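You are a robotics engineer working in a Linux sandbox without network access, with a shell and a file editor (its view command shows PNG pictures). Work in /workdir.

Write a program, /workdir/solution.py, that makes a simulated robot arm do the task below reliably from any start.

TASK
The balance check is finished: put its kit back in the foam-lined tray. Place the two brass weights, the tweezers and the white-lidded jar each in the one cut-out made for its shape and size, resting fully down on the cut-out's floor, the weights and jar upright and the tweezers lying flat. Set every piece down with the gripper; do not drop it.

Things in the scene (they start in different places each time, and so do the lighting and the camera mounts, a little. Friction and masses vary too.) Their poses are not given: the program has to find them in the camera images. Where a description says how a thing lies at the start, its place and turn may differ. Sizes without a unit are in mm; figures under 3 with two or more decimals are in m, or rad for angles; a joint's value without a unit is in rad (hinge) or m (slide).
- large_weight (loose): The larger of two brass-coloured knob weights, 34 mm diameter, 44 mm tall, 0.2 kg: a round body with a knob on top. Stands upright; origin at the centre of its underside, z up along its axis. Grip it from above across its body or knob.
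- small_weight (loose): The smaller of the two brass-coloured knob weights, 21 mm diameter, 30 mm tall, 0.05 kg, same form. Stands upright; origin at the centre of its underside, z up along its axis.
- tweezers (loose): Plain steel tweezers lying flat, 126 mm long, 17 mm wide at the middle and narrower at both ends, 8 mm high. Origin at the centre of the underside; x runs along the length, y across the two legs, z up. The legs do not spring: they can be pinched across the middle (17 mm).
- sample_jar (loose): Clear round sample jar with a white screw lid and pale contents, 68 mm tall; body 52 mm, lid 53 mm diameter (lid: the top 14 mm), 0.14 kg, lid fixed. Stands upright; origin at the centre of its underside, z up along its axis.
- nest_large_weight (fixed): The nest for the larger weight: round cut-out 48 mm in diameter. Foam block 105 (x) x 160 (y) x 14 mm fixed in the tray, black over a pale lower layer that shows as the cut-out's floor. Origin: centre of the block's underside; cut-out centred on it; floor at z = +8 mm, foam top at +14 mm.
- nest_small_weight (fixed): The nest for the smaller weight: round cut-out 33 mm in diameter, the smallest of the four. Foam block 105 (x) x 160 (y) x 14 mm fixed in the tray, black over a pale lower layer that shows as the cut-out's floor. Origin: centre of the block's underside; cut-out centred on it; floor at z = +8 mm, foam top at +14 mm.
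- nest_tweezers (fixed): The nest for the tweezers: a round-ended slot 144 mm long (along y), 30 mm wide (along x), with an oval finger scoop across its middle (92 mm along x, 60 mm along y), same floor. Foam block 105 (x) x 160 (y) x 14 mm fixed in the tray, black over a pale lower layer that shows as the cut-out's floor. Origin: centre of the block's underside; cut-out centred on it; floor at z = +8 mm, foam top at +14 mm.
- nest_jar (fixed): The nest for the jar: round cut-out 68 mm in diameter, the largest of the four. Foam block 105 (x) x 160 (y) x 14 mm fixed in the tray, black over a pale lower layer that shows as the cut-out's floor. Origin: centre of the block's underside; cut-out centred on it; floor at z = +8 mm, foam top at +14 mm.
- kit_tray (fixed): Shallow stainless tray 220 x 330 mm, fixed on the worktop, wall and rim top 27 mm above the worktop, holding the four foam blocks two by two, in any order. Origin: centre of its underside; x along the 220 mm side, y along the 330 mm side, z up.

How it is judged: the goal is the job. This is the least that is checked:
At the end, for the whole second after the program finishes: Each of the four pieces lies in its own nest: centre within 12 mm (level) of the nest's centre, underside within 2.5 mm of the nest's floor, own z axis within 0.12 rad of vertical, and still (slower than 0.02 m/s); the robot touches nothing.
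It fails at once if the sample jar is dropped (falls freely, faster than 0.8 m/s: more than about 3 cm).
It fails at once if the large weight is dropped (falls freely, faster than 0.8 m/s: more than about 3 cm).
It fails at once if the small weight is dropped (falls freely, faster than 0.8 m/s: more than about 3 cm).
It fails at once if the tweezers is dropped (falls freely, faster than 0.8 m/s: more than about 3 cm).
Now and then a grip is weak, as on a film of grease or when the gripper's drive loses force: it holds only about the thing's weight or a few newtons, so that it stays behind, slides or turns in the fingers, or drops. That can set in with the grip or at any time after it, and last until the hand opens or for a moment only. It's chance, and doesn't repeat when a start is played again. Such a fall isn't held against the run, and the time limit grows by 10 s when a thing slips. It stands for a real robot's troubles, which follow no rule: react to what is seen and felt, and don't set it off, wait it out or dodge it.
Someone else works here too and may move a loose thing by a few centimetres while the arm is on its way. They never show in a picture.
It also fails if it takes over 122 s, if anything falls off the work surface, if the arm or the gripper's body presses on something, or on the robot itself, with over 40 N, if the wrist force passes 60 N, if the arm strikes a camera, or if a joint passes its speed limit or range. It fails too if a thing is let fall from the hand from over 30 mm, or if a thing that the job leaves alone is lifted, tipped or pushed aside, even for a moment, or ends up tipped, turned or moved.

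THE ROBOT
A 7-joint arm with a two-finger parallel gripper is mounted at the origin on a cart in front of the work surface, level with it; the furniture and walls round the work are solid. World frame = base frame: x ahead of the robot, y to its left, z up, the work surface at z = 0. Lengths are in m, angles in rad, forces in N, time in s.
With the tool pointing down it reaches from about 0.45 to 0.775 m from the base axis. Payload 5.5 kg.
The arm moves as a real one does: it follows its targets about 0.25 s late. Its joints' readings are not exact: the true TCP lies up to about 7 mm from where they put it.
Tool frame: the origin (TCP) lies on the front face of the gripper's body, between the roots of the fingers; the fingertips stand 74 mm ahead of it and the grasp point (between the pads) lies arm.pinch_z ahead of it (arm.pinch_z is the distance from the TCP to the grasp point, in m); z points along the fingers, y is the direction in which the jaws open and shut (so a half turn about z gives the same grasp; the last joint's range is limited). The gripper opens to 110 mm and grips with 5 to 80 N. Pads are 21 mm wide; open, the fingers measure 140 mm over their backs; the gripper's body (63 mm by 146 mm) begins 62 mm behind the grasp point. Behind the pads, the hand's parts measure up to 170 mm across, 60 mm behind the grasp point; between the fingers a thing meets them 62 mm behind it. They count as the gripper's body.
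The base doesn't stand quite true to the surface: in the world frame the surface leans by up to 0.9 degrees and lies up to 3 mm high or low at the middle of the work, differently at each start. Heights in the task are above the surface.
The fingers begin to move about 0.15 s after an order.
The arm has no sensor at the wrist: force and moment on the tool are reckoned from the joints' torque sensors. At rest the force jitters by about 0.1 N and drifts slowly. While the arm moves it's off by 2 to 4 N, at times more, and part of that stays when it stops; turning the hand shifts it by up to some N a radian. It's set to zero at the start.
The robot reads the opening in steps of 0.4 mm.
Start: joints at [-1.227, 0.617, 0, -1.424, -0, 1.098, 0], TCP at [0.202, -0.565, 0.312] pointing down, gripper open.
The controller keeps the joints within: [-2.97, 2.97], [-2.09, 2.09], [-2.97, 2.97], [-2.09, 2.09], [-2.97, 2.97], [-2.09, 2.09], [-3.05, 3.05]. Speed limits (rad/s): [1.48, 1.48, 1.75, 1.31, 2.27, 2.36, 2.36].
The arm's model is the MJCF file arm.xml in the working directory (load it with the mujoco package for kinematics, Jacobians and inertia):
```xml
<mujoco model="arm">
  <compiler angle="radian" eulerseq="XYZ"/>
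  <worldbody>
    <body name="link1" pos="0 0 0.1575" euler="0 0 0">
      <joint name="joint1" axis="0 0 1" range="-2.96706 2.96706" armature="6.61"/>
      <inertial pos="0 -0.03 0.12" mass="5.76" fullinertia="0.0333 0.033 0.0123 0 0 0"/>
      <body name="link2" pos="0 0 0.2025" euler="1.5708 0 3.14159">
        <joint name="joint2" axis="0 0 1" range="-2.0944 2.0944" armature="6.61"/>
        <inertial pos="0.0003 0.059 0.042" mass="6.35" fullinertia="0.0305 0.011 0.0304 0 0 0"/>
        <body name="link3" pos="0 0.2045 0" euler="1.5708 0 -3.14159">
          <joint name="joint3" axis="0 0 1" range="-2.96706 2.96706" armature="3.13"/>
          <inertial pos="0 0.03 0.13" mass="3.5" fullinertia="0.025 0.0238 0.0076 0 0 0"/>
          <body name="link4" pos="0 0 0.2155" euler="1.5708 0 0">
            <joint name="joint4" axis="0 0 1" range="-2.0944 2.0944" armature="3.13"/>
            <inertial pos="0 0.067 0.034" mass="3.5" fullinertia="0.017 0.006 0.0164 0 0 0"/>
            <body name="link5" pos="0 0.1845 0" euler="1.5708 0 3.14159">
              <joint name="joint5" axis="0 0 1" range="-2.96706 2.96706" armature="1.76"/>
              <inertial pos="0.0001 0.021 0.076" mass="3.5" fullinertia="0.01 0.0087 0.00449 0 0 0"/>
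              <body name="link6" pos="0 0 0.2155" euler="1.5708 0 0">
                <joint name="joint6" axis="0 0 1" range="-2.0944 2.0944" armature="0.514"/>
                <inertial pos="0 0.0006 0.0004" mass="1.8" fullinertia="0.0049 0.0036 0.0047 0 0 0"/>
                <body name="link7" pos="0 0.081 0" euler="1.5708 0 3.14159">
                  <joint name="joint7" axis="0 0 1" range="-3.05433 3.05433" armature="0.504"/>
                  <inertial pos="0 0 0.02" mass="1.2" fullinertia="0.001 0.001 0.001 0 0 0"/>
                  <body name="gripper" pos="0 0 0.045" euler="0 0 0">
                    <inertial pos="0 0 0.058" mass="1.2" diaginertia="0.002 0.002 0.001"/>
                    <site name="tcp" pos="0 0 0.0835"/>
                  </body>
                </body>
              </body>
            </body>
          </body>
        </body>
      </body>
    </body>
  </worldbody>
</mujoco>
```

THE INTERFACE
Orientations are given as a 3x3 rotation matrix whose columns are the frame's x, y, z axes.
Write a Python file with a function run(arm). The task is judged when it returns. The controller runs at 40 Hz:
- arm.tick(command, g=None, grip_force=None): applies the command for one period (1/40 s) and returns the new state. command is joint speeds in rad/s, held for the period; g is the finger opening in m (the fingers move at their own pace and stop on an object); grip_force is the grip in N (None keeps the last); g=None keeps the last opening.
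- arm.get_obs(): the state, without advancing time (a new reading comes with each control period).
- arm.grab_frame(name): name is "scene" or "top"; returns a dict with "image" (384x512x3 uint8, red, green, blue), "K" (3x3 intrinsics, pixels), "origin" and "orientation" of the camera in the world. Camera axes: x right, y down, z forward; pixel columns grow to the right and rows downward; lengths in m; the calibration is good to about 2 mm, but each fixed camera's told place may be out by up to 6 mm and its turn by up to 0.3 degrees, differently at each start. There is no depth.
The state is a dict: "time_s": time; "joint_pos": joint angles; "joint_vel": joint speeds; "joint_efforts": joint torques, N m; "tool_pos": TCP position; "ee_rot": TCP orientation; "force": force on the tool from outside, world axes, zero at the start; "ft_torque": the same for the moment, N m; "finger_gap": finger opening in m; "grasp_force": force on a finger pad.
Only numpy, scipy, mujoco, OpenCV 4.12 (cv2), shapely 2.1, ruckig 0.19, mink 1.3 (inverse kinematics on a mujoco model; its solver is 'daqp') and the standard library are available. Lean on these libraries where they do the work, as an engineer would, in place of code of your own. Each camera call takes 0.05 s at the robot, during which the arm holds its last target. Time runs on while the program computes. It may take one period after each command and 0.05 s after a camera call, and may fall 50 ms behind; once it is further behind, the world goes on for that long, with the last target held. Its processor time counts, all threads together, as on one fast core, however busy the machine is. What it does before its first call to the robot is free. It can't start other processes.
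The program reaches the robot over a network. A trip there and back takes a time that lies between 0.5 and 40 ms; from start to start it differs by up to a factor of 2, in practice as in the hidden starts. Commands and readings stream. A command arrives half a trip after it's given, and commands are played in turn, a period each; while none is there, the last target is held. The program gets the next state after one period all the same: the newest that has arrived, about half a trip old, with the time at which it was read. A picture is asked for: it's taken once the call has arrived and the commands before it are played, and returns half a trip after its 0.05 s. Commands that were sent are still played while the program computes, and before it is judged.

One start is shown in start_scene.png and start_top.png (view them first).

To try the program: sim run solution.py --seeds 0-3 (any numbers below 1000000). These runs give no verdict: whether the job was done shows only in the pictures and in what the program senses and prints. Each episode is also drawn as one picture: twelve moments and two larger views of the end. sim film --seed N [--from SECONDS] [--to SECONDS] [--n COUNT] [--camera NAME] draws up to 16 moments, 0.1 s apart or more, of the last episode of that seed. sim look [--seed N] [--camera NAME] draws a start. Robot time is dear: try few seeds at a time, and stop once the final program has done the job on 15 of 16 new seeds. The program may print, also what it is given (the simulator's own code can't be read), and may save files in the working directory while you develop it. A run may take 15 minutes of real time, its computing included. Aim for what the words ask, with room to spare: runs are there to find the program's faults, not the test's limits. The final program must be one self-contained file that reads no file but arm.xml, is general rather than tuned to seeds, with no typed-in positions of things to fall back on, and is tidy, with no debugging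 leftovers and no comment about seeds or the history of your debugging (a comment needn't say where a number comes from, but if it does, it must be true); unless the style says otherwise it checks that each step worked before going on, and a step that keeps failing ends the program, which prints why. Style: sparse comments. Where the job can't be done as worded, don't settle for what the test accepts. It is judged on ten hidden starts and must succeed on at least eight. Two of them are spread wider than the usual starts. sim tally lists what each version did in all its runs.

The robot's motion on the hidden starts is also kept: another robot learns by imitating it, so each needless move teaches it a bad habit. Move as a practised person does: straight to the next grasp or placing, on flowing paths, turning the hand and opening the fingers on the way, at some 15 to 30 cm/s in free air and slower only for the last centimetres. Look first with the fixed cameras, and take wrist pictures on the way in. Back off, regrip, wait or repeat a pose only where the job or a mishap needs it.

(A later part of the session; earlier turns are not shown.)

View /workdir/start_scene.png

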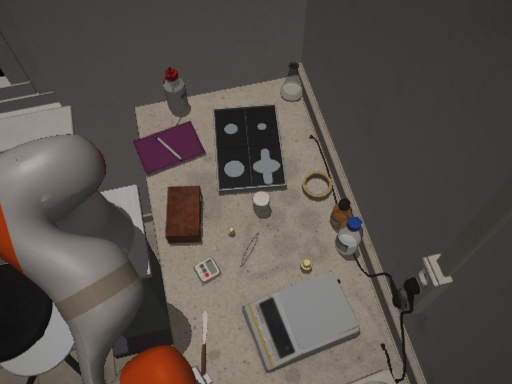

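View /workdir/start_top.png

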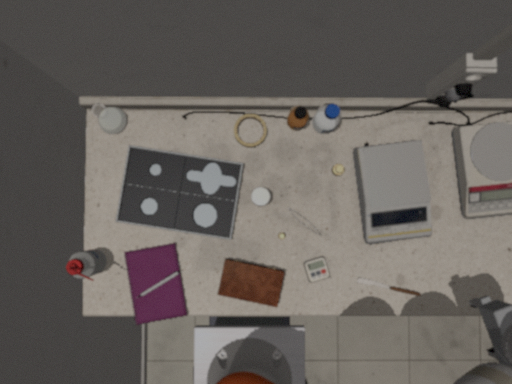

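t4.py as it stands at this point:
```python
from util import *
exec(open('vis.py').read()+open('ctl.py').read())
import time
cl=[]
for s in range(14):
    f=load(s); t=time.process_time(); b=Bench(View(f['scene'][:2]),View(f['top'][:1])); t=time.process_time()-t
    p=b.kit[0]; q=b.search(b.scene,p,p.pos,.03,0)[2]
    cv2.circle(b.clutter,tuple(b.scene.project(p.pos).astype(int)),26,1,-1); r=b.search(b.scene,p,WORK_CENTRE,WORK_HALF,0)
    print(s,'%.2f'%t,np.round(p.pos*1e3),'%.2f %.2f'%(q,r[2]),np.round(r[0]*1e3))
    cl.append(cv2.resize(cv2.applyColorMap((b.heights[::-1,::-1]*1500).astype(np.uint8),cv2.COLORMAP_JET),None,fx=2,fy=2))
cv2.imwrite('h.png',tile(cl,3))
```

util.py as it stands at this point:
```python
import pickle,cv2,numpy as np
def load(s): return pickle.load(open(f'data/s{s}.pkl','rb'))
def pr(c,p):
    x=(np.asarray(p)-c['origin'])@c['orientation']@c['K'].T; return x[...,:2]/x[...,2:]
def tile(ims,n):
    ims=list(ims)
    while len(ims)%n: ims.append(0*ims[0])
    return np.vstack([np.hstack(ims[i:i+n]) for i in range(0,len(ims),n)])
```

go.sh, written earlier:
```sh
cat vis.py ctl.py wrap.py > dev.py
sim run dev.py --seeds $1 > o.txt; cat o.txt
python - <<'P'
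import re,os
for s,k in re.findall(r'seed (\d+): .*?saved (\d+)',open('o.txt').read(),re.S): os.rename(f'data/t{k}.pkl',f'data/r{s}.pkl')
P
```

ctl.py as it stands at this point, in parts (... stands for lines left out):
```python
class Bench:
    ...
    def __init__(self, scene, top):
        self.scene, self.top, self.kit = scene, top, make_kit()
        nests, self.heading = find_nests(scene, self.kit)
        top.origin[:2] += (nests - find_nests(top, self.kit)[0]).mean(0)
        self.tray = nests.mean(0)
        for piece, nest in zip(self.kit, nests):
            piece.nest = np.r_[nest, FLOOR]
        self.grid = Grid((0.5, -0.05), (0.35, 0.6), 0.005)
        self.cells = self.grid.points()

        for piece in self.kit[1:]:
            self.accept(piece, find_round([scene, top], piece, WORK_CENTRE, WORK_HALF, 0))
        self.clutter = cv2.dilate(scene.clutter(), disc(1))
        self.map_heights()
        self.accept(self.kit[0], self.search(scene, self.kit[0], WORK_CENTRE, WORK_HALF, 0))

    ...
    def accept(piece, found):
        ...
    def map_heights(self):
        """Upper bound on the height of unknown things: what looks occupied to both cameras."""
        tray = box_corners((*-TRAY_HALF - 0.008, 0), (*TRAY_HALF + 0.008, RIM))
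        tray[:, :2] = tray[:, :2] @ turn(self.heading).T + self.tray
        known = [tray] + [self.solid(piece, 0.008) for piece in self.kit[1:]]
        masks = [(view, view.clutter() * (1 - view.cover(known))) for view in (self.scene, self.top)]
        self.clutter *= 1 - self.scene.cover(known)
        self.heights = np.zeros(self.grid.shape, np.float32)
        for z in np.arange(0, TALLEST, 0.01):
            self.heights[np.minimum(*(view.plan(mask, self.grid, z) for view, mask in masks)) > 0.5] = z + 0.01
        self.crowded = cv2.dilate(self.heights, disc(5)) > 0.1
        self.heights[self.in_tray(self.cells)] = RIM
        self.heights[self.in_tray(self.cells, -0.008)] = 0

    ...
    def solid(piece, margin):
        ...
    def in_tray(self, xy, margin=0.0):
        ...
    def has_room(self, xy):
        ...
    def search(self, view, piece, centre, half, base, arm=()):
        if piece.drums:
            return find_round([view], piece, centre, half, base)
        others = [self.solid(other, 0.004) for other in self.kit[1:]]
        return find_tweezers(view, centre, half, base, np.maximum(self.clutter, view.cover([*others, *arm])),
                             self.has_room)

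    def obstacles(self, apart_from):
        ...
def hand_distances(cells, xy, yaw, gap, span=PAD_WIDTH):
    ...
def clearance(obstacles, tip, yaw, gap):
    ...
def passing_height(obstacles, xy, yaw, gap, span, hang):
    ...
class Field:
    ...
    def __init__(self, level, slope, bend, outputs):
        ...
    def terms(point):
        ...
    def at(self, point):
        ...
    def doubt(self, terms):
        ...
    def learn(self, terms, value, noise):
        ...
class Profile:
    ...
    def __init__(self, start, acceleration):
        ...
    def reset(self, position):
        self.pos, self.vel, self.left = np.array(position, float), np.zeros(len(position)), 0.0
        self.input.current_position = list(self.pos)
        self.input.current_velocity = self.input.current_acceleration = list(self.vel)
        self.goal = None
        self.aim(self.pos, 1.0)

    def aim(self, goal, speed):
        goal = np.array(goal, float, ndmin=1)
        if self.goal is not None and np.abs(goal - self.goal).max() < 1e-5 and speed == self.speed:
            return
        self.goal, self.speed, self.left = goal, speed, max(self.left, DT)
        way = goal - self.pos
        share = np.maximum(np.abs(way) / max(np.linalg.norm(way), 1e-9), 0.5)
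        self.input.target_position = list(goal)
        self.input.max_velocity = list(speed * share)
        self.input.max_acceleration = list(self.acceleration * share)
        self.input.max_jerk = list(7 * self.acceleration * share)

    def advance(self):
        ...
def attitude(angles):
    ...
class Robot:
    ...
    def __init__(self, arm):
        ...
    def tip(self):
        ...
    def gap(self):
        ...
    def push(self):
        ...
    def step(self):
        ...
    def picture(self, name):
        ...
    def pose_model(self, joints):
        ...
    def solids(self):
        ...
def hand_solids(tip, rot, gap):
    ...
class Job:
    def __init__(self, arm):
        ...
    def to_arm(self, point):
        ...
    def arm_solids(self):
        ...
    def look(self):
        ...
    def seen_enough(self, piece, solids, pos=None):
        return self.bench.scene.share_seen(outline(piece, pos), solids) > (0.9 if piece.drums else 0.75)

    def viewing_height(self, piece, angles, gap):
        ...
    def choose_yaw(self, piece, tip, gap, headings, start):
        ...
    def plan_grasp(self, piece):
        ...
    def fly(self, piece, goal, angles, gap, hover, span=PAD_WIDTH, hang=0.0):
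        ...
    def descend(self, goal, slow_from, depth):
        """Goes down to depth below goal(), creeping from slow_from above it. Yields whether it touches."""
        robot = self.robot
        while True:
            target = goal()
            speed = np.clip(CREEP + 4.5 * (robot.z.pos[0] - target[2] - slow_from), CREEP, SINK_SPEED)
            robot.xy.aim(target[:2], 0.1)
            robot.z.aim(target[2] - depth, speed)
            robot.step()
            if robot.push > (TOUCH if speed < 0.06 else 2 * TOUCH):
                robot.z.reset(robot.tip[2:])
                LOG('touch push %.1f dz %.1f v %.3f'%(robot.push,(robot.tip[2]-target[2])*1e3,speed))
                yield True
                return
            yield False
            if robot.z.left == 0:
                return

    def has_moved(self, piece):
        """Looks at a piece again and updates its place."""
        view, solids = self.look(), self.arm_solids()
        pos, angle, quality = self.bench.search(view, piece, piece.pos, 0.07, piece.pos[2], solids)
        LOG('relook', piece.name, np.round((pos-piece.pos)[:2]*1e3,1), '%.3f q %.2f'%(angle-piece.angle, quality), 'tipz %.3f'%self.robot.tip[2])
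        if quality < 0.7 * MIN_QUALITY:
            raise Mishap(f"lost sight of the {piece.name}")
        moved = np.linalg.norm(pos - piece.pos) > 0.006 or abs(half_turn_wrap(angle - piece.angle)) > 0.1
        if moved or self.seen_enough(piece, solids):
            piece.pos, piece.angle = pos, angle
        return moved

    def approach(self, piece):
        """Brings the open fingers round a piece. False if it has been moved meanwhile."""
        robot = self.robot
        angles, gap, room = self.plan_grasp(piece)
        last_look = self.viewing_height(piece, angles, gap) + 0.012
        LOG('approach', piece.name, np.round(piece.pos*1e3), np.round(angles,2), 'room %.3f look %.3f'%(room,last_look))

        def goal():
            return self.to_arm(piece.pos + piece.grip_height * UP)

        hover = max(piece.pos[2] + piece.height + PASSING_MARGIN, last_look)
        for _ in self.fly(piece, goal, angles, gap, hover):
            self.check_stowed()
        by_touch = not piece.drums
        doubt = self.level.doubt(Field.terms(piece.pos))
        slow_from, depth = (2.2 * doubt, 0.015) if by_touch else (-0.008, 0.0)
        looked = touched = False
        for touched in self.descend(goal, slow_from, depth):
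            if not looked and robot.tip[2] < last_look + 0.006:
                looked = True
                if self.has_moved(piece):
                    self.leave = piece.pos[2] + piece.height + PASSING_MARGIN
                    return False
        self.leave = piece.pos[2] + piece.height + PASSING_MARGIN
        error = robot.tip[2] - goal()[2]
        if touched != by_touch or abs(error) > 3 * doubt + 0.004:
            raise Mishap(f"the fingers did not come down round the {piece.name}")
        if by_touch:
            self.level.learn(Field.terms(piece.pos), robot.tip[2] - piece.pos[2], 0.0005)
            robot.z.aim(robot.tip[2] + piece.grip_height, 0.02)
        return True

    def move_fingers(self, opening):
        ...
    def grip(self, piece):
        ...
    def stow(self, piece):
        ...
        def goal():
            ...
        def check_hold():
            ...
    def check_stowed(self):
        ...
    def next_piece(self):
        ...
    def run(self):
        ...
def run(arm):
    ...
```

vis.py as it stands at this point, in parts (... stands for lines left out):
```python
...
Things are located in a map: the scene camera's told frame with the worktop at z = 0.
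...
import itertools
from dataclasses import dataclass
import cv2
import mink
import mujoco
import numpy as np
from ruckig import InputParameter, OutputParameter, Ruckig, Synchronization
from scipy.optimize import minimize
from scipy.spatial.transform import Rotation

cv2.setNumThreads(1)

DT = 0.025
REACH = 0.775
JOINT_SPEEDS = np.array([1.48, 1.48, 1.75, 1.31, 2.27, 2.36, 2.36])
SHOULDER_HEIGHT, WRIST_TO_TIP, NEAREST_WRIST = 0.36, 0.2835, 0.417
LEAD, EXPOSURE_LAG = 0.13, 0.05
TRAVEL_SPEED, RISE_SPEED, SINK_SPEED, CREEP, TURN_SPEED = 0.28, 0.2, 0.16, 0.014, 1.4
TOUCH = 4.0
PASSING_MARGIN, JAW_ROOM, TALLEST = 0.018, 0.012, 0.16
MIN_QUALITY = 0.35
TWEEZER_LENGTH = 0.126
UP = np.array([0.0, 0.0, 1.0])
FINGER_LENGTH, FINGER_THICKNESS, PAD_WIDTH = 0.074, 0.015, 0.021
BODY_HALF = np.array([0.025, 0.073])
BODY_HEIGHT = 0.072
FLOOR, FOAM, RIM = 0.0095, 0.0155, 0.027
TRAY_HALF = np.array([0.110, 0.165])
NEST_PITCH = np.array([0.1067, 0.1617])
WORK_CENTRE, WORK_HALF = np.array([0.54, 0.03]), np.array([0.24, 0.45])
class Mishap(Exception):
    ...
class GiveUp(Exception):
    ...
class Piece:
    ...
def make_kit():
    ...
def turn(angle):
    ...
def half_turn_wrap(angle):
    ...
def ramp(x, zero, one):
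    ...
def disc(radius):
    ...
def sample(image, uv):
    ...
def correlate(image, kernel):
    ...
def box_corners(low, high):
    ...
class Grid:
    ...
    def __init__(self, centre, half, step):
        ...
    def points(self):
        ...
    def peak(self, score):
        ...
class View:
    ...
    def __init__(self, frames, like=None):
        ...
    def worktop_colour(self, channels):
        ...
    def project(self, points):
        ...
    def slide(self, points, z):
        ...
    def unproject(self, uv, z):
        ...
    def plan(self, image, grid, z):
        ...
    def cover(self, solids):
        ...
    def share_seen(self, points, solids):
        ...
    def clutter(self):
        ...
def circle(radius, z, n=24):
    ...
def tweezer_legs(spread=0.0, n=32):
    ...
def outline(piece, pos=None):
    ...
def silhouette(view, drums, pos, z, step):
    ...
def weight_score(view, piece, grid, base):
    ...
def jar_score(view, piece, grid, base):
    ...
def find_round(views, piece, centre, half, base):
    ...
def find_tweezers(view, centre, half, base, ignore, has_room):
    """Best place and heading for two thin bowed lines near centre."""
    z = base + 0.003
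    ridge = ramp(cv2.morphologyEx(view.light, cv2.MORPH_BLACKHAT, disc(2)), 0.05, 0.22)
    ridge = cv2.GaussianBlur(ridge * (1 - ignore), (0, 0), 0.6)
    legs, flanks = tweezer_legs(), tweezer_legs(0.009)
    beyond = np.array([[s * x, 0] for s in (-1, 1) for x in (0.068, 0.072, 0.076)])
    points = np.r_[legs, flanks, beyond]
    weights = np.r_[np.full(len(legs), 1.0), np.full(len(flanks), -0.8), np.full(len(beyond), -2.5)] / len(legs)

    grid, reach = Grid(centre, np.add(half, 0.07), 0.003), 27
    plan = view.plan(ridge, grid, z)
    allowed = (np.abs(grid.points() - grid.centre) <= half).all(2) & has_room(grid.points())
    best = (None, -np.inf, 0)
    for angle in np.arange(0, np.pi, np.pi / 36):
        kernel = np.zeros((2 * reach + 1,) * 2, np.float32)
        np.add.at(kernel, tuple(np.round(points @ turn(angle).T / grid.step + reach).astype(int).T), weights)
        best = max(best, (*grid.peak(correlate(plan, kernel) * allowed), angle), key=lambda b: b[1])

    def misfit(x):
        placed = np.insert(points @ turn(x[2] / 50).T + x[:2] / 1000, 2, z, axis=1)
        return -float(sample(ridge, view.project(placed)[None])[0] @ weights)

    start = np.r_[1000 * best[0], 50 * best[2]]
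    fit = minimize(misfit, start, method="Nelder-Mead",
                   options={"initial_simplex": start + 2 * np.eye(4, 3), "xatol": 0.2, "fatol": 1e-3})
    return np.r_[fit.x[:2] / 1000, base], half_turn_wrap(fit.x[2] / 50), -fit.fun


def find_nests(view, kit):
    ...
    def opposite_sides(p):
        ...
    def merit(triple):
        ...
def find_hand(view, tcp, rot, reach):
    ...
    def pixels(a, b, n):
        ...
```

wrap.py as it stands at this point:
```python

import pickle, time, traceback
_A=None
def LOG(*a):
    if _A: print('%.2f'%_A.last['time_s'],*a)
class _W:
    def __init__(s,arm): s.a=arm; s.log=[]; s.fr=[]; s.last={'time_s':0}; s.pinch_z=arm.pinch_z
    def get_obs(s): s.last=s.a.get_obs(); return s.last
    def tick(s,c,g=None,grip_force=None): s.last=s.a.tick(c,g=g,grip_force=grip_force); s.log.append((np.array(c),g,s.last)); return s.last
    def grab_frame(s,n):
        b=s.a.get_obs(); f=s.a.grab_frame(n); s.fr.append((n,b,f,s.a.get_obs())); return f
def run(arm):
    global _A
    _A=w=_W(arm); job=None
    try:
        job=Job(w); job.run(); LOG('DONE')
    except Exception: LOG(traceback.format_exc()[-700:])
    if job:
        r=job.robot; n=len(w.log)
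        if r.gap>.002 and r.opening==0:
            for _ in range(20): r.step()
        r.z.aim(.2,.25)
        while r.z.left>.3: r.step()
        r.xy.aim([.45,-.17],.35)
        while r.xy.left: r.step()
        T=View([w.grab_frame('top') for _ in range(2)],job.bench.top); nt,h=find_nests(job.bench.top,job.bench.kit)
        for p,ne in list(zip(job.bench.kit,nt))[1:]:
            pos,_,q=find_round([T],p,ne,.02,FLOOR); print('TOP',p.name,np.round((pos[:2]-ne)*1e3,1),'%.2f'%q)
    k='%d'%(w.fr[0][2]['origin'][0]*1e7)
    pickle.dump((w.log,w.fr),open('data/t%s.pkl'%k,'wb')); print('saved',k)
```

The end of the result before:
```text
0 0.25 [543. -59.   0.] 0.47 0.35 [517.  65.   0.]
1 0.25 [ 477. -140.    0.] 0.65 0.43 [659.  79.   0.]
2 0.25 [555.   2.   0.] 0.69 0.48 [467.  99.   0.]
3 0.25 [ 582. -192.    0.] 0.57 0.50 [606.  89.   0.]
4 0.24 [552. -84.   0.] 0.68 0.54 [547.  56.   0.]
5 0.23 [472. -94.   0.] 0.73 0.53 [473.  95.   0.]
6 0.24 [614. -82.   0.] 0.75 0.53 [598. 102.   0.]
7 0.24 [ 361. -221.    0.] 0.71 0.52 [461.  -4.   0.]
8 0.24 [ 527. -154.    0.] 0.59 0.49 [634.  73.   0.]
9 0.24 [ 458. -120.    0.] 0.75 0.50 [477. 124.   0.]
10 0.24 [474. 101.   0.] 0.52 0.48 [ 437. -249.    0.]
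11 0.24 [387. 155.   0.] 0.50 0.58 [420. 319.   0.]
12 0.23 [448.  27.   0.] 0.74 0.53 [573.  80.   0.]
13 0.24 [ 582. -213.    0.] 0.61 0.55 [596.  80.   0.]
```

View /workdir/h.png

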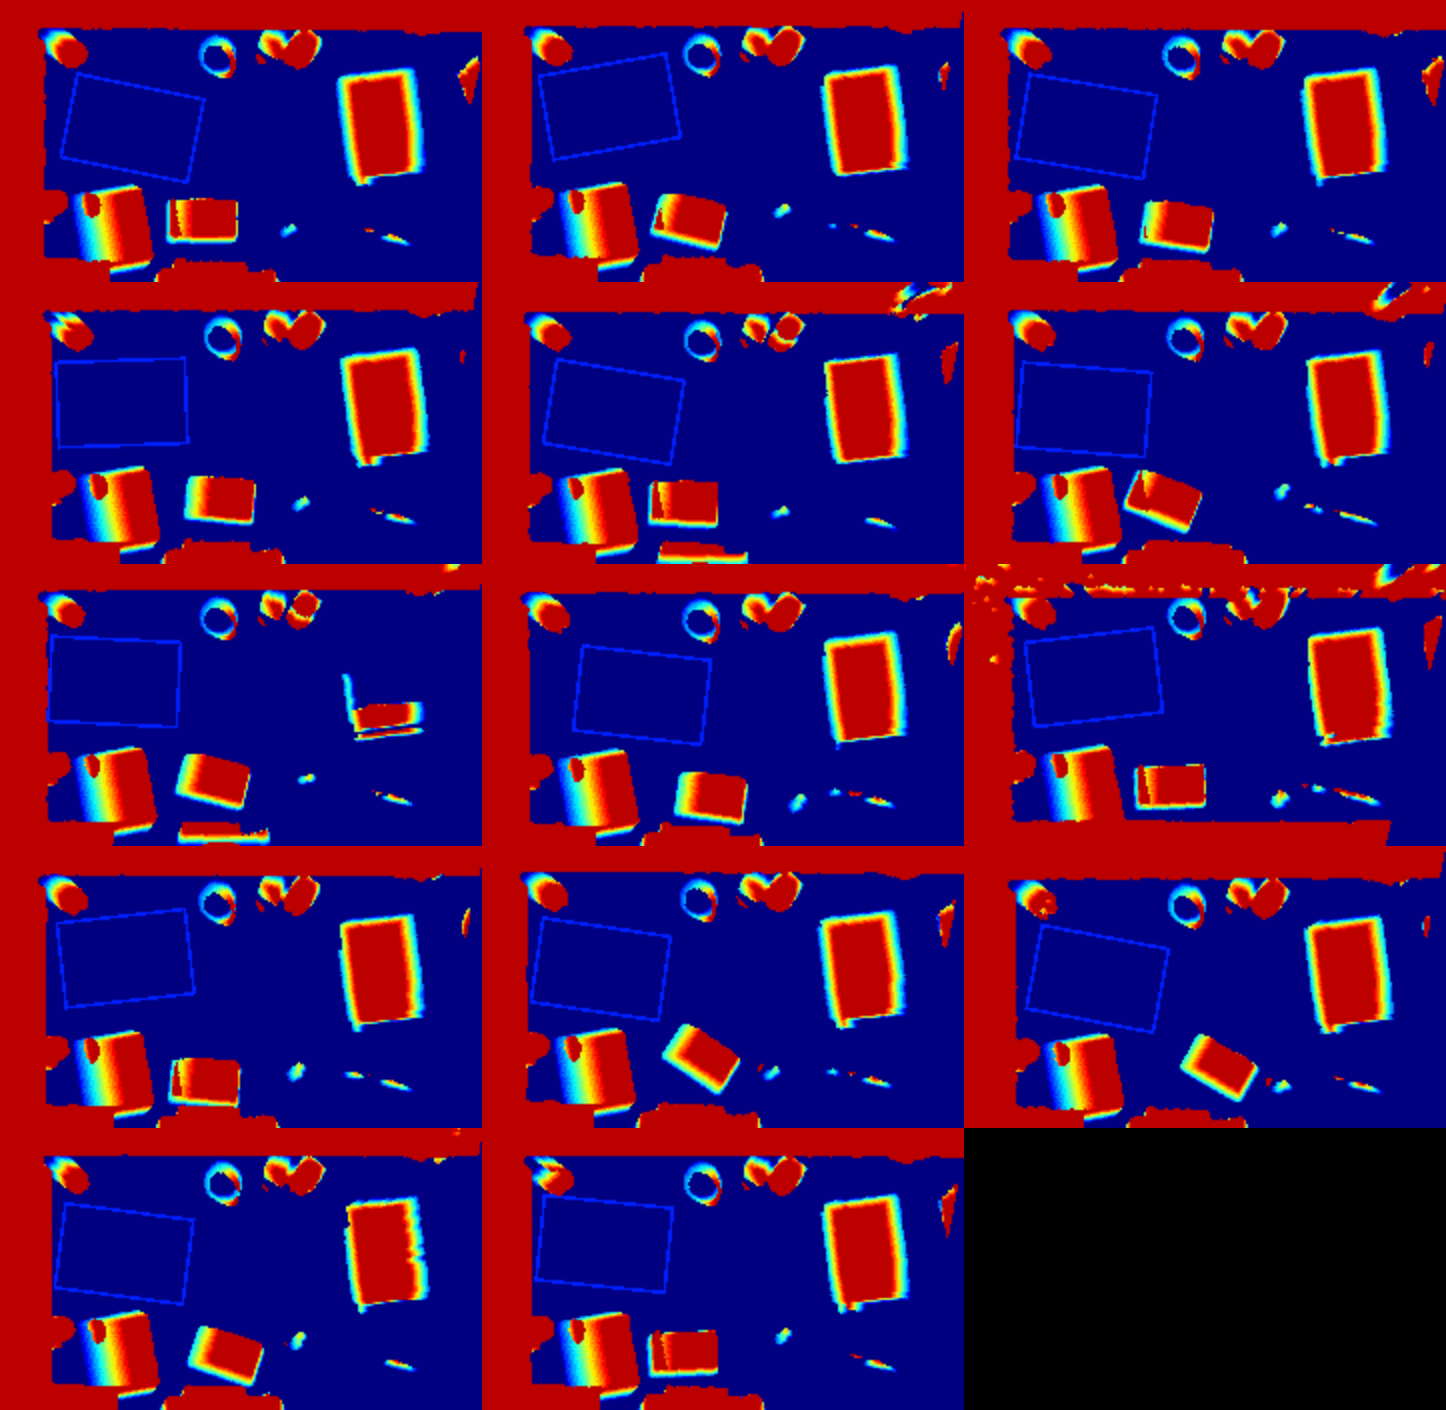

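```bash
cd /workdir; python - <<'E'
s=open('ctl.py').read()
s=s.replace("        self.clutter *= 1 - self.scene.cover(known)\n","""        floors = cv2.erode((self.scene.light > -0.6).astype(np.uint8), disc(1))
        self.clutter = cv2.dilate(masks[0][1], disc(1))
        self.clutter = np.maximum(self.clutter, self.scene.cover([tray]))
        tray[:, :2] += 0.1 * (self.tray - tray[:, :2]); tray[:, 2] = FOAM
        self.clutter *= 1 - floors * self.scene.cover([tray])
""").replace("        self.clutter = cv2.dilate(scene.clutter(), disc(1))\n","")
open('ctl.py','w').write(s)
E
OMP_NUM_THREADS=1 python t4.py; bash go.sh 0
```

```text
0 0.26 [543. -59.   0.] 0.47 0.28 [ 314. -180.    0.]
1 0.27 [ 477. -140.    0.] 0.65 0.23 [ 311. -222.    0.]
2 0.25 [555.   2.   0.] 0.69 0.30 [ 324. -239.    0.]
3 0.26 [ 582. -192.    0.] 0.57 0.26 [ 334. -213.    0.]
4 0.26 [552. -84.   0.] 0.68 0.27 [ 305. -214.    0.]
5 0.27 [472. -94.   0.] 0.73 0.22 [ 378. -245.    0.]
6 0.28 [614. -82.   0.] 0.75 0.27 [ 353. -230.    0.]
7 0.26 [ 361. -221.    0.] 0.71 0.21 [ 301. -240.    0.]
8 0.27 [ 527. -154.    0.] 0.59 0.23 [ 307. -248.    0.]
9 0.27 [ 458. -120.    0.] 0.75 0.25 [ 332. -189.    0.]
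10 0.28 [ 437. -249.    0.] 0.48 0.22 [ 308. -188.    0.]
11 0.27 [510. -47.   0.] 0.42 0.22 [420. 319.   0.]
12 0.28 [448.  27.   0.] 0.74 0.27 [ 364. -186.    0.]
13 0.27 [ 582. -213.    0.] 0.61 0.28 [ 373. -198.    0.]
seed 0: ran (6.59 s, 0.4 s of it while the program computed)
  peaks (forces smoothed over 0.04 s; joint_speed as a share of its limit): {'wrist_N': 2.26, 'joint_speed': 0.78}
  printed:
    0.00 approach tweezers [543. -59.   0.] [-0.63  0.    0.  ] room 0.063 look 0.090
    3.17 hand [539. -67. 165.] d [-6.1  4.4] v 0.16
    3.17 relook tweezers [10.6 13.4] -0.081 q 0.16 tipz 0.083
    3.17 Traceback (most recent call last):
      File "/workdir/dev.py", line 891, in run
        job=Job(w); job.run(); LOG('DONE')
                    ~~~~~~~^^
      File "/workdir/dev.py", line 861, in run
        while not self.approach(piece):
                  ~~~~~~~~~~~~~^^^^^^^
      File "/workdir/dev.py", line 774, in approach
        if self.has_moved(piece):
           ~~~~~~~~~~~~~~^^^^^^^
      File "/workdir/dev.py", line 748, in has_moved
        raise Mishap(f"lost sight of the {piece.name}")
    program.Mishap: lost sight of the tweezers
    
    TOP small weight [-99. -99.] 0.00
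    TOP large weight [-99. -99.] 0.00
    TOP jar [-5.3 -5.9] 0.60
    saved 3639320
seed 0 drawn, picture: /workdir/pics/film_16_0.png
1 run
```

```bash
cd /workdir; cat > show.py <<'E'
from util import *
import sys
log,fr=pickle.load(open(f'data/r{sys.argv[1]}.pkl','rb')); ims=[]
t0,t1=(float(sys.argv[2]),float(sys.argv[3])) if len(sys.argv)>2 else (0.2,999)
for n,b,f,a in fr:
    if not t0<=a['time_s']<=t1: continue
    u=(pr(f,a['tool_pos']+a['ee_rot'][:,2]*.1)-[50,50]).astype(int).clip(0,[412,284])
    im=f['image'][u[1]:u[1]+100,u[0]:u[0]+100,::-1]
    im=cv2.resize((255*(im/200.).clip(0,1)**.75).astype(np.uint8),None,fx=4,fy=4,interpolation=cv2.INTER_CUBIC)
    cv2.putText(im,'%.2f %s'%(a['time_s'],n),(4,16),0,.6,(0,255,255),2); ims.append(im)
cv2.imwrite('z.png',tile(ims[:25],5 if len(ims)>12 else 4))
E
python show.py 0
```

View /workdir/z.png

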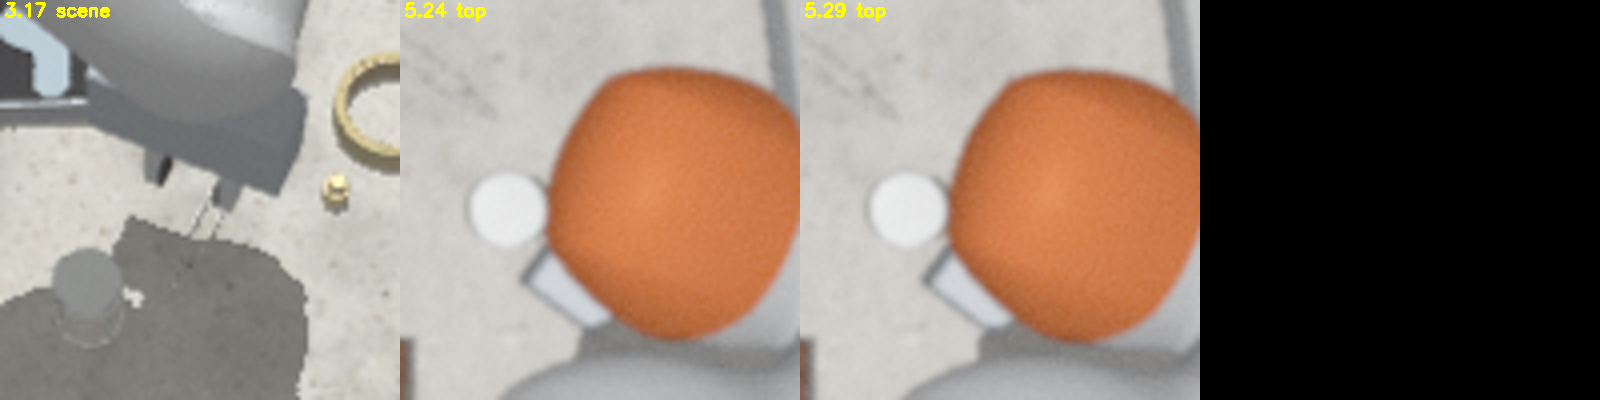

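```bash
cd /workdir; cat > t5.py <<'E'
from util import *
exec(open('vis.py').read())
log,fr=pickle.load(open('data/r0.pkl','rb'))
S=View([fr[0][2]]); V=View([fr[3][2]],S); u=(S.project(np.array([.543,-.059,0]))-28).astype(int); ims=[]
for v in(S,V):
    for c,k in((v.light-cv2.medianBlur(v.light,5),700),(v.yellow,900),(v.red,900)):
        ims.append(cv2.resize((128+k*c[u[1]:u[1]+56,u[0]:u[0]+56]).clip(0,255).astype(np.uint8),None,fx=9,fy=9,interpolation=cv2.INTER_NEAREST))
cv2.imwrite('z.png',tile(ims,3))
E
python t5.py
```

View /workdir/z.png

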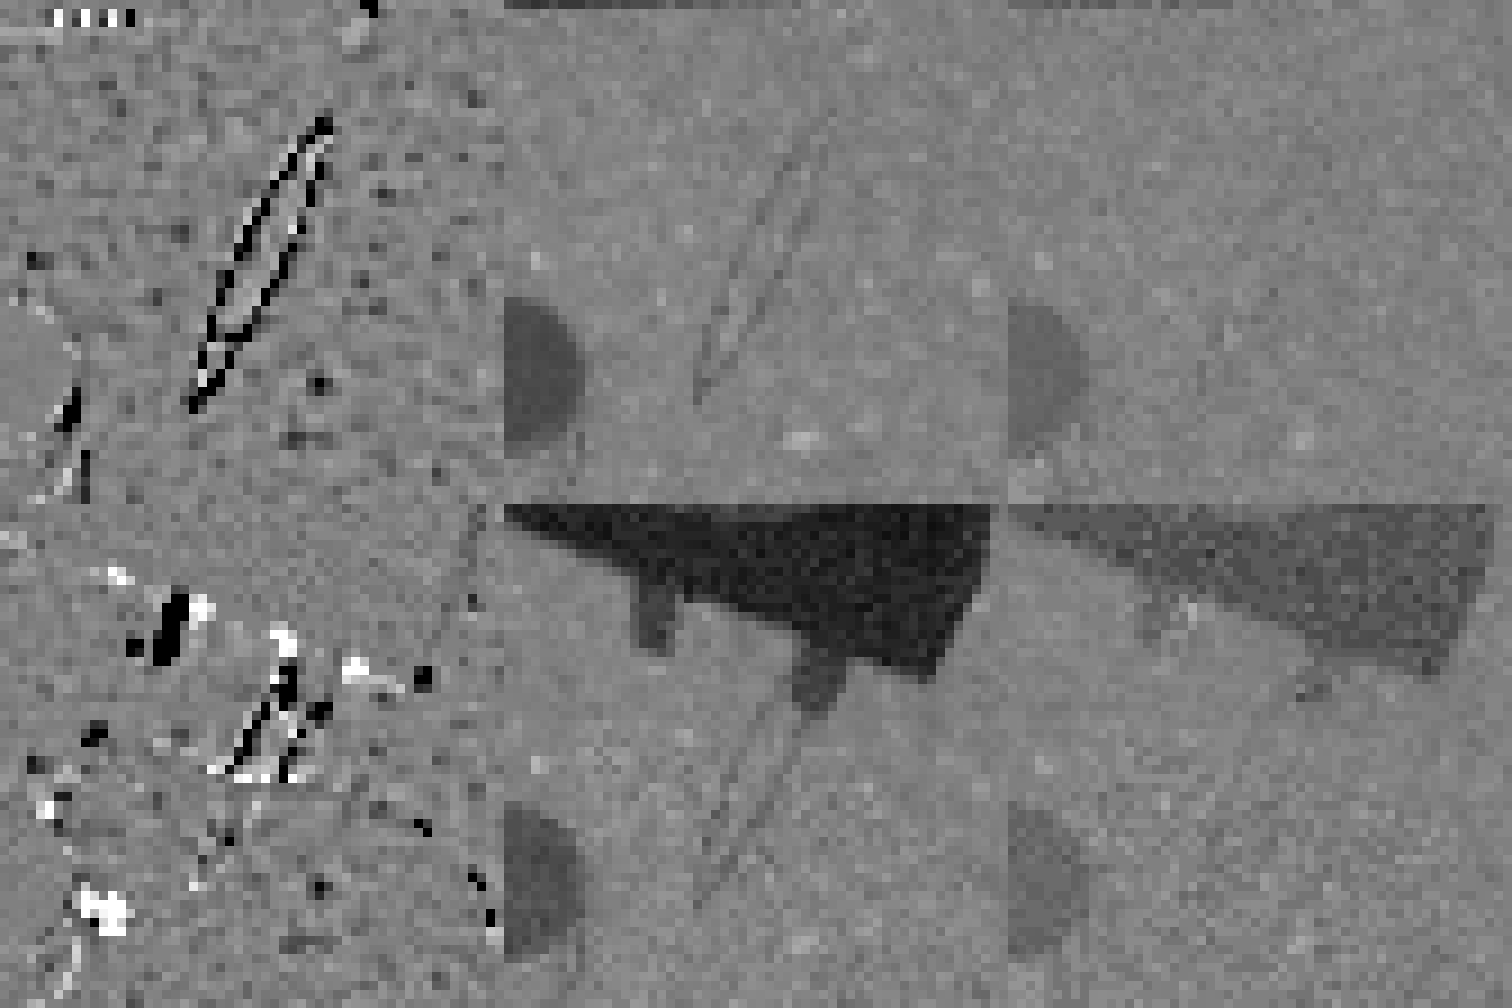

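```bash
cd /workdir; python - <<'E'
s=open('vis.py').read()
a=s.index("    ridge = ramp(cv2.morph"); b=s.index("    legs, flanks")
s=s[:a]+'''    dark = ramp(cv2.morphologyEx(view.light, cv2.MORPH_BLACKHAT, disc(2)), 0.05, 0.22)
    steely = ramp(cv2.medianBlur(view.yellow, 5) - view.yellow, 0.008, 0.035)
    ridge = cv2.GaussianBlur(np.maximum(dark, steely) * (1 - ignore), (0, 0), 0.6)
'''+s[b:]
open('vis.py','w').write(s)
s=open('ctl.py').read()
s=s.replace("np.maximum(self.clutter, view.cover([*others, *arm]))","np.maximum(self.clutter, cv2.dilate(view.cover([*others, *arm]), disc(1)))")
s=s.replace("(0.9 if piece.drums else 0.75)","0.87")
s=s.replace("""        if quality < 0.7 * MIN_QUALITY:
            raise""","""        if quality < 0.7 * MIN_QUALITY:
            if not piece.drums: return False
            raise""")
open('ctl.py','w').write(s)
E
OMP_NUM_THREADS=1 python t4.py; bash go.sh 0-1
```

```text
0 0.28 [541. -61.   0.] 0.54 0.27 [ 311. -183.    0.]
1 0.27 [ 477. -139.    0.] 0.74 0.24 [ 310. -222.    0.]
2 0.27 [555.   3.   0.] 0.68 0.30 [ 324. -239.    0.]
3 0.26 [ 582. -192.    0.] 0.65 0.26 [ 333. -212.    0.]
4 0.26 [551. -84.   0.] 0.71 0.30 [ 301. -174.    0.]
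5 0.25 [472. -94.   0.] 0.77 0.25 [ 337. -273.    0.]
6 0.26 [614. -82.   0.] 0.75 0.29 [ 356. -231.    0.]
7 0.25 [ 361. -221.    0.] 0.71 0.22 [ 298. -240.    0.]
8 0.26 [ 527. -154.    0.] 0.62 0.27 [ 299. -199.    0.]
9 0.26 [ 458. -120.    0.] 0.76 0.27 [ 333. -190.    0.]
10 0.26 [ 438. -249.    0.] 0.58 0.22 [ 313. -186.    0.]
11 0.25 [511. -46.   0.] 0.49 0.22 [421. 320.   0.]
12 0.25 [448.  27.   0.] 0.74 0.27 [ 363. -186.    0.]
13 0.25 [ 582. -213.    0.] 0.65 0.27 [ 373. -198.    0.]
seed 0: stopped at 7.22 s: the force at the wrist passed 60 N (7.22 s, 0.34 s of it while the program computed)
  peaks (forces smoothed over 0.04 s; joint_speed as a share of its limit): {'wrist_N': 76.12, 'joint_speed': 0.78}
  printed:
    0.00 approach tweezers [542. -60.   0.] [-0.63  0.    0.  ] room 0.065 look 0.140
    3.14 hand [537. -69. 218.] d [-5.8  3.7] v 0.16
    3.14 relook tweezers [0.2 0.5] -0.001 q 0.33 tipz 0.136
    5.12 touch push 30.4 dz 3.7 v 0.014
    5.26 hand [547. -64.  79.] d [-6.3  4.3] v 0.01
    5.43 grip gap 17.0 f 15.0
    5.43 stow held [-0.1  3.   0.7] aside 2.4 yaw -0.20 room 0.018
    7.02 hand [472. 141. 118.] d [-4.6  5.2] v 0.15
seed 1: stopped at 15.30 s: the force at the wrist passed 60 N (15.3 s, 0.47 s of it while the program computed)
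  peaks (forces smoothed over 0.04 s; joint_speed as a share of its limit): {'wrist_N': 73.83, 'joint_speed': 0.81}
  printed:
    0.00 approach tweezers [ 477. -139.    0.] [1.59 0.   0.  ] room 0.051 look 0.140
    2.79 hand [ 474. -147.  215.] d [-1.8 -0.9] v 0.16
    2.79 relook tweezers [ 1.4 -0. ] -0.004 q 0.42 tipz 0.133
    4.89 touch push 28.1 dz 1.7 v 0.014
    5.02 hand [ 479. -139.   77.] d [-2.5  0.9] v 0.01
    5.19 grip gap 17.0 f 15.0
    5.19 stow held [-0.5  2.6  0.7] aside 0.5 yaw 0.18 room -0.002
    7.87 hand [625. 316. 176.] d [ 1.  -1.6] v 0.16
    9.67 touch push 15.4 dz 1.3 v 0.014
    9.80 hand [624. 323.  87.] d [ 0.6 -0.9] v 0.00
    9.93 approach small weight [620.   7.   0.] [1.09 0.   0.  ] room 0.014 look 0.117
    10.79 hand [624. 319. 177.] d [ 1.3 -0.7] v 0.18
    10.79 check tweezers [-1.  -3.9] 0.018 q 0.29
    12.09 hand [623.  19. 196.] d [-2.  -2.1] v 0.15
    12.09 relook small weight [ 0. -0.] 0.000 q 0.82 tipz 0.118
    13.03 hand [621.   6.  87.] d [-1.4 -1. ] v 0.00
    13.20 grip gap 19.9 f 15.0
    13.20 stow held [ 0.  -0.3  9.2] aside -0.2 yaw 2.53 room 0.021
    15.10 hand [521. 298. 120.] d [ 2.2 -1.7] v 0.15
    15.25 touch push 26.2 dz 0.3 v 0.014
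seed 0 drawn, picture: /workdir/pics/film_18_0.png
seed 1 drawn, picture: /workdir/pics/film_18_1.png
2 run
```

```bash
cd /workdir; cat > tr.py <<'E'
from util import *
import sys
log,fr=pickle.load(open(f'data/r{sys.argv[1]}.pkl','rb'))
for c,g,o in log[::int(sys.argv[4]) if len(sys.argv)>4 else 1]:
    if float(sys.argv[2])<=o['time_s']<=float(sys.argv[3]): print('%.3f'%o['time_s'],np.round((o['tool_pos']+.074*o['ee_rot'][:,2])*1e3,2),np.round(o['force'],1),'%.1f %.1f'%(o['finger_gap']*1e3,o['grasp_force']),g)
E
python tr.py 1 4.7 5.4; echo; python tr.py 1 9.5 9.9; echo; python tr.py 1 14.8 16; ls data; sim film --seed 0 --from 6.6 --to 7.3 --n 4
```

```text


p2.pkl
r0.pkl
s0.pkl
s1.pkl
s10.pkl
s11.pkl
s12.pkl
s13.pkl
s2.pkl
s3.pkl
s4.pkl
s5.pkl
s6.pkl
s7.pkl
s8.pkl
s9.pkl
picture: /workdir/pics/part_0_0.png
Traceback (most recent call last):
  File "/workdir/tr.py", line 3, in <module>
    log,fr=pickle.load(open(f'data/r{sys.argv[1]}.pkl','rb'))
                       ~~~~^^^^^^^^^^^^^^^^^^^^^^^^^^^^^^^^^
FileNotFoundError: [Errno 2] No such file or directory: 'data/r1.pkl'
Traceback (most recent call last):
  File "/workdir/tr.py", line 3, in <module>
    log,fr=pickle.load(open(f'data/r{sys.argv[1]}.pkl','rb'))
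                       ~~~~^^^^^^^^^^^^^^^^^^^^^^^^^^^^^^^^^
FileNotFoundError: [Errno 2] No such file or directory: 'data/r1.pkl'
Traceback (most recent call last):
  File "/workdir/tr.py", line 3, in <module>
    log,fr=pickle.load(open(f'data/r{sys.argv[1]}.pkl','rb'))
                       ~~~~^^^^^^^^^^^^^^^^^^^^^^^^^^^^^^^^^
FileNotFoundError: [Errno 2] No such file or directory: 'data/r1.pkl'
```

View /workdir/pics/part_0_0.png

View /workdir/pics/film_18_1.png

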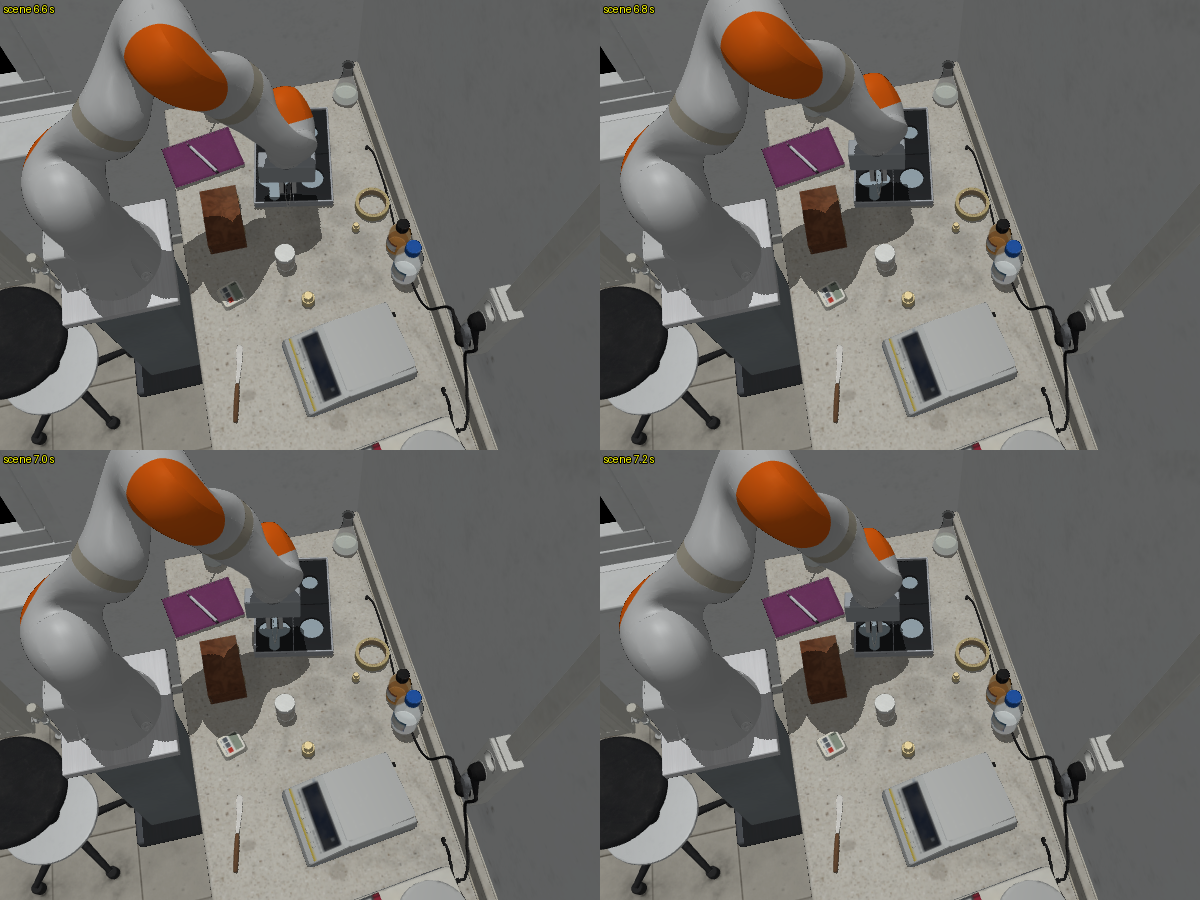

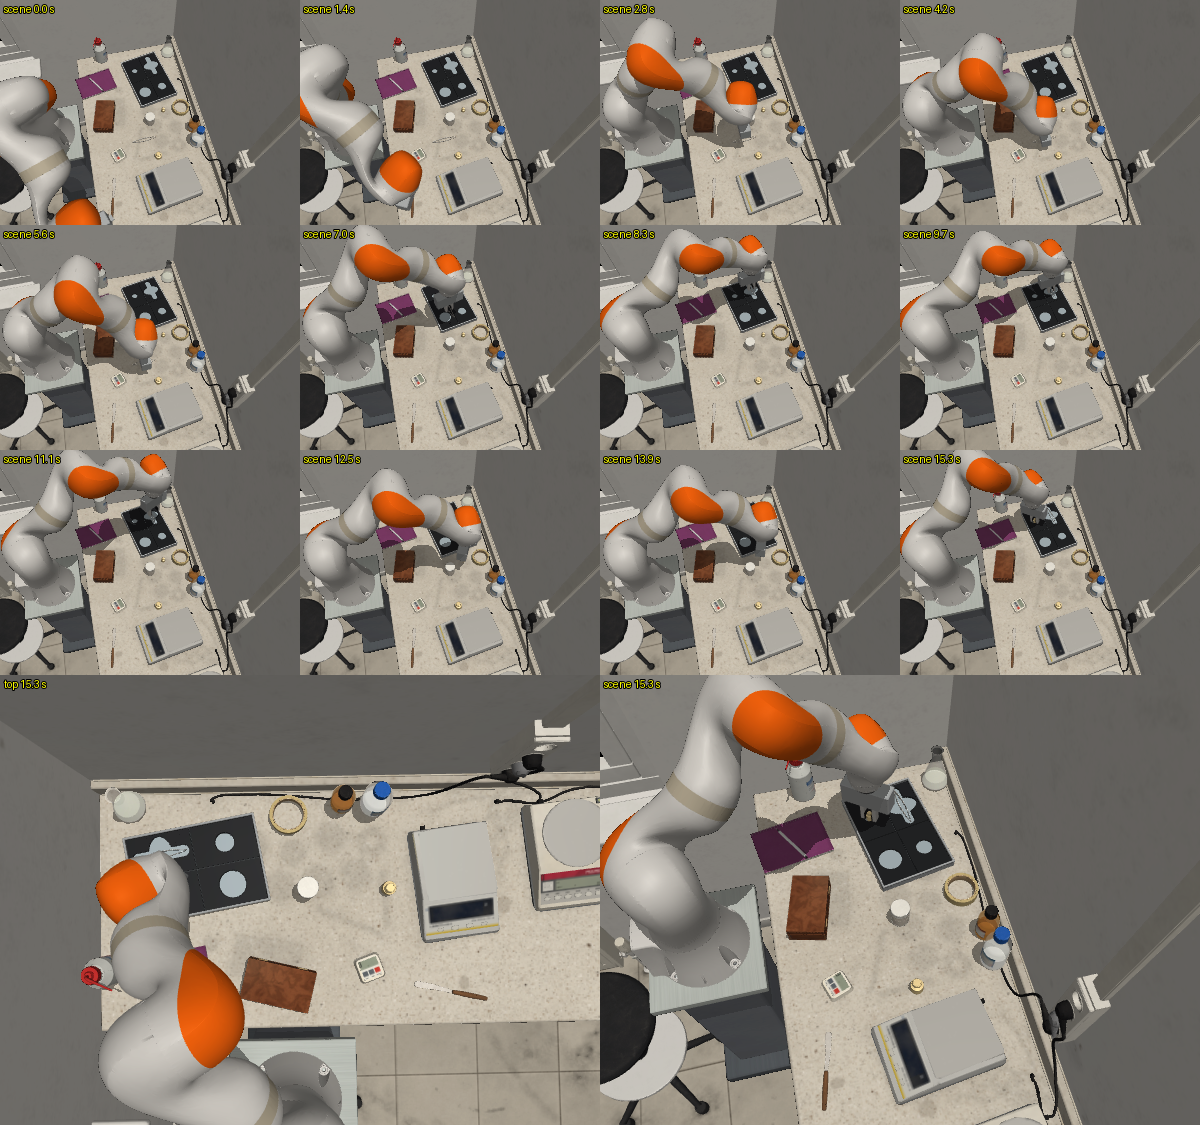

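```bash
cd /workdir; python - <<'E'
s=open('ctl.py').read()
s=s.replace("def aim(self, goal, speed):","def aim(self, goal, speed, end_speed=0.0):")
s=s.replace("        self.input.target_position = list(goal)\n","        self.input.target_position = list(goal)\n        self.input.target_velocity = [end_speed] * len(goal)\n")
a=s.index("        robot = self.robot\n        while True:\n            target = goal()"); b=s.index("    def has_moved")
s=s[:a]+'''        robot, level = self.robot, goal()[2]
        legs = [(level + slow_from, SINK_SPEED, -CREEP), (level - depth, CREEP, 0.0)] if depth else [(level, SINK_SPEED, 0.0)]
        for z, speed, end_speed in legs:
            robot.z.aim(z, speed, end_speed)
            while robot.z.left:
                robot.xy.aim(goal()[:2], 0.1)
                robot.step()
                if robot.push > (TOUCH if speed == CREEP else 2 * TOUCH):
                    robot.z.reset(robot.tip[2:])
                    LOG('touch push %.1f dz %.1f v %.3f'%(robot.push,(robot.tip[2]-level)*1e3,speed))
                    yield True
                    return
                yield False

'''+s[b:]
open('ctl.py','w').write(s)
s=open('vis.py').read()
s=s.replace("0.13, 0.05","0.13, 0.043").replace("0.16, 0.014,","0.16, 0.010,")
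open('vis.py','w').write(s)
s=open('wrap.py').read()
s=s.replace("def run(arm):\n    global _A","def run(arm):\n    try: run2(arm)\n    finally:\n        w=_A; k='%d'%(w.fr[0][2]['origin'][0]*1e7)\n        pickle.dump((w.log,w.fr),open('data/t%s.pkl'%k,'wb')); print('saved',k)\ndef run2(arm):\n    global _A")
s=s[:s.rindex("    k='%d'")]
open('wrap.py','w').write(s)
E
bash go.sh 0
```

```text
seed 0: ran (14.63 s, 0.46 s of it while the program computed)
  peaks (forces smoothed over 0.04 s; joint_speed as a share of its limit): {'wrist_N': 47.12, 'joint_speed': 0.78}
  printed:
    0.00 approach tweezers [542. -60.   0.] [-0.63  0.    0.  ] room 0.065 look 0.140
    3.14 hand [537. -69. 217.] d [-5.9  3.8] v 0.16
    3.14 relook tweezers [0.2 0.5] -0.001 q 0.33 tipz 0.136
    4.67 touch push 23.6 dz 3.8 v 0.010
    4.81 hand [547. -64.  79.] d [-6.3  4.2] v 0.01
    4.98 grip gap 17.0 f 15.0
    4.98 stow held [0.  2.9 0.8] aside 2.3 yaw -0.20 room 0.018
    6.67 hand [470. 146. 108.] d [-4.8  5.2] v 0.07
    7.14 touch push 7.4 dz 3.0 v 0.010
    7.28 hand [468. 146.  91.] d [-5.   4.5] v 0.00
    7.62 approach large weight [ 474. -230.    0.] [-0.2  0.   0. ] room 0.040 look 0.066
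    8.22 hand [469. 144. 131.] d [-4.8  4.6] v 0.21
    8.22 check tweezers [  3.7 -17.5] -0.166 q 0.16
    9.91 hand [ 481. -230.  141.] d [-8.6  5.5] v 0.16
    9.91 relook large weight [-0.2 -0.6] 0.000 q 0.85 tipz 0.061
    10.47 hand [ 481. -236.   88.] d [-8.9  4.9] v 0.00
    10.64 grip gap 32.6 f 22.0
    10.64 stow held [-1.1  0.3 10.1] aside 0.0 yaw 0.85 room 0.020
    11.02 Traceback (most recent call last):
      File "/workdir/dev.py", line 897, in run2
        job=Job(w); job.run(); LOG('DONE')
                    ~~~~~~~^^
      File "/workdir/dev.py", line 865, in run
        self.stow(piece)
        ~~~~~~~~~^^^^^^^
      File "/workdir/dev.py", line 831, in stow
        check_hold()
        ~~~~~~~~~~^^
      File "/workdir/dev.py", line 826, in check_hold
        raise Mishap(f"the {piece.name} slipped")
    program.Mishap: the large weight slipped
    
    TOP small weight [-99. -99.] 0.00
    TOP large weight [-99. -99.] 0.00
    TOP jar [-5.6 -5.8] 0.60
    saved 3639320
seed 0 drawn, picture: /workdir/pics/film_19_0.png
1 run
```

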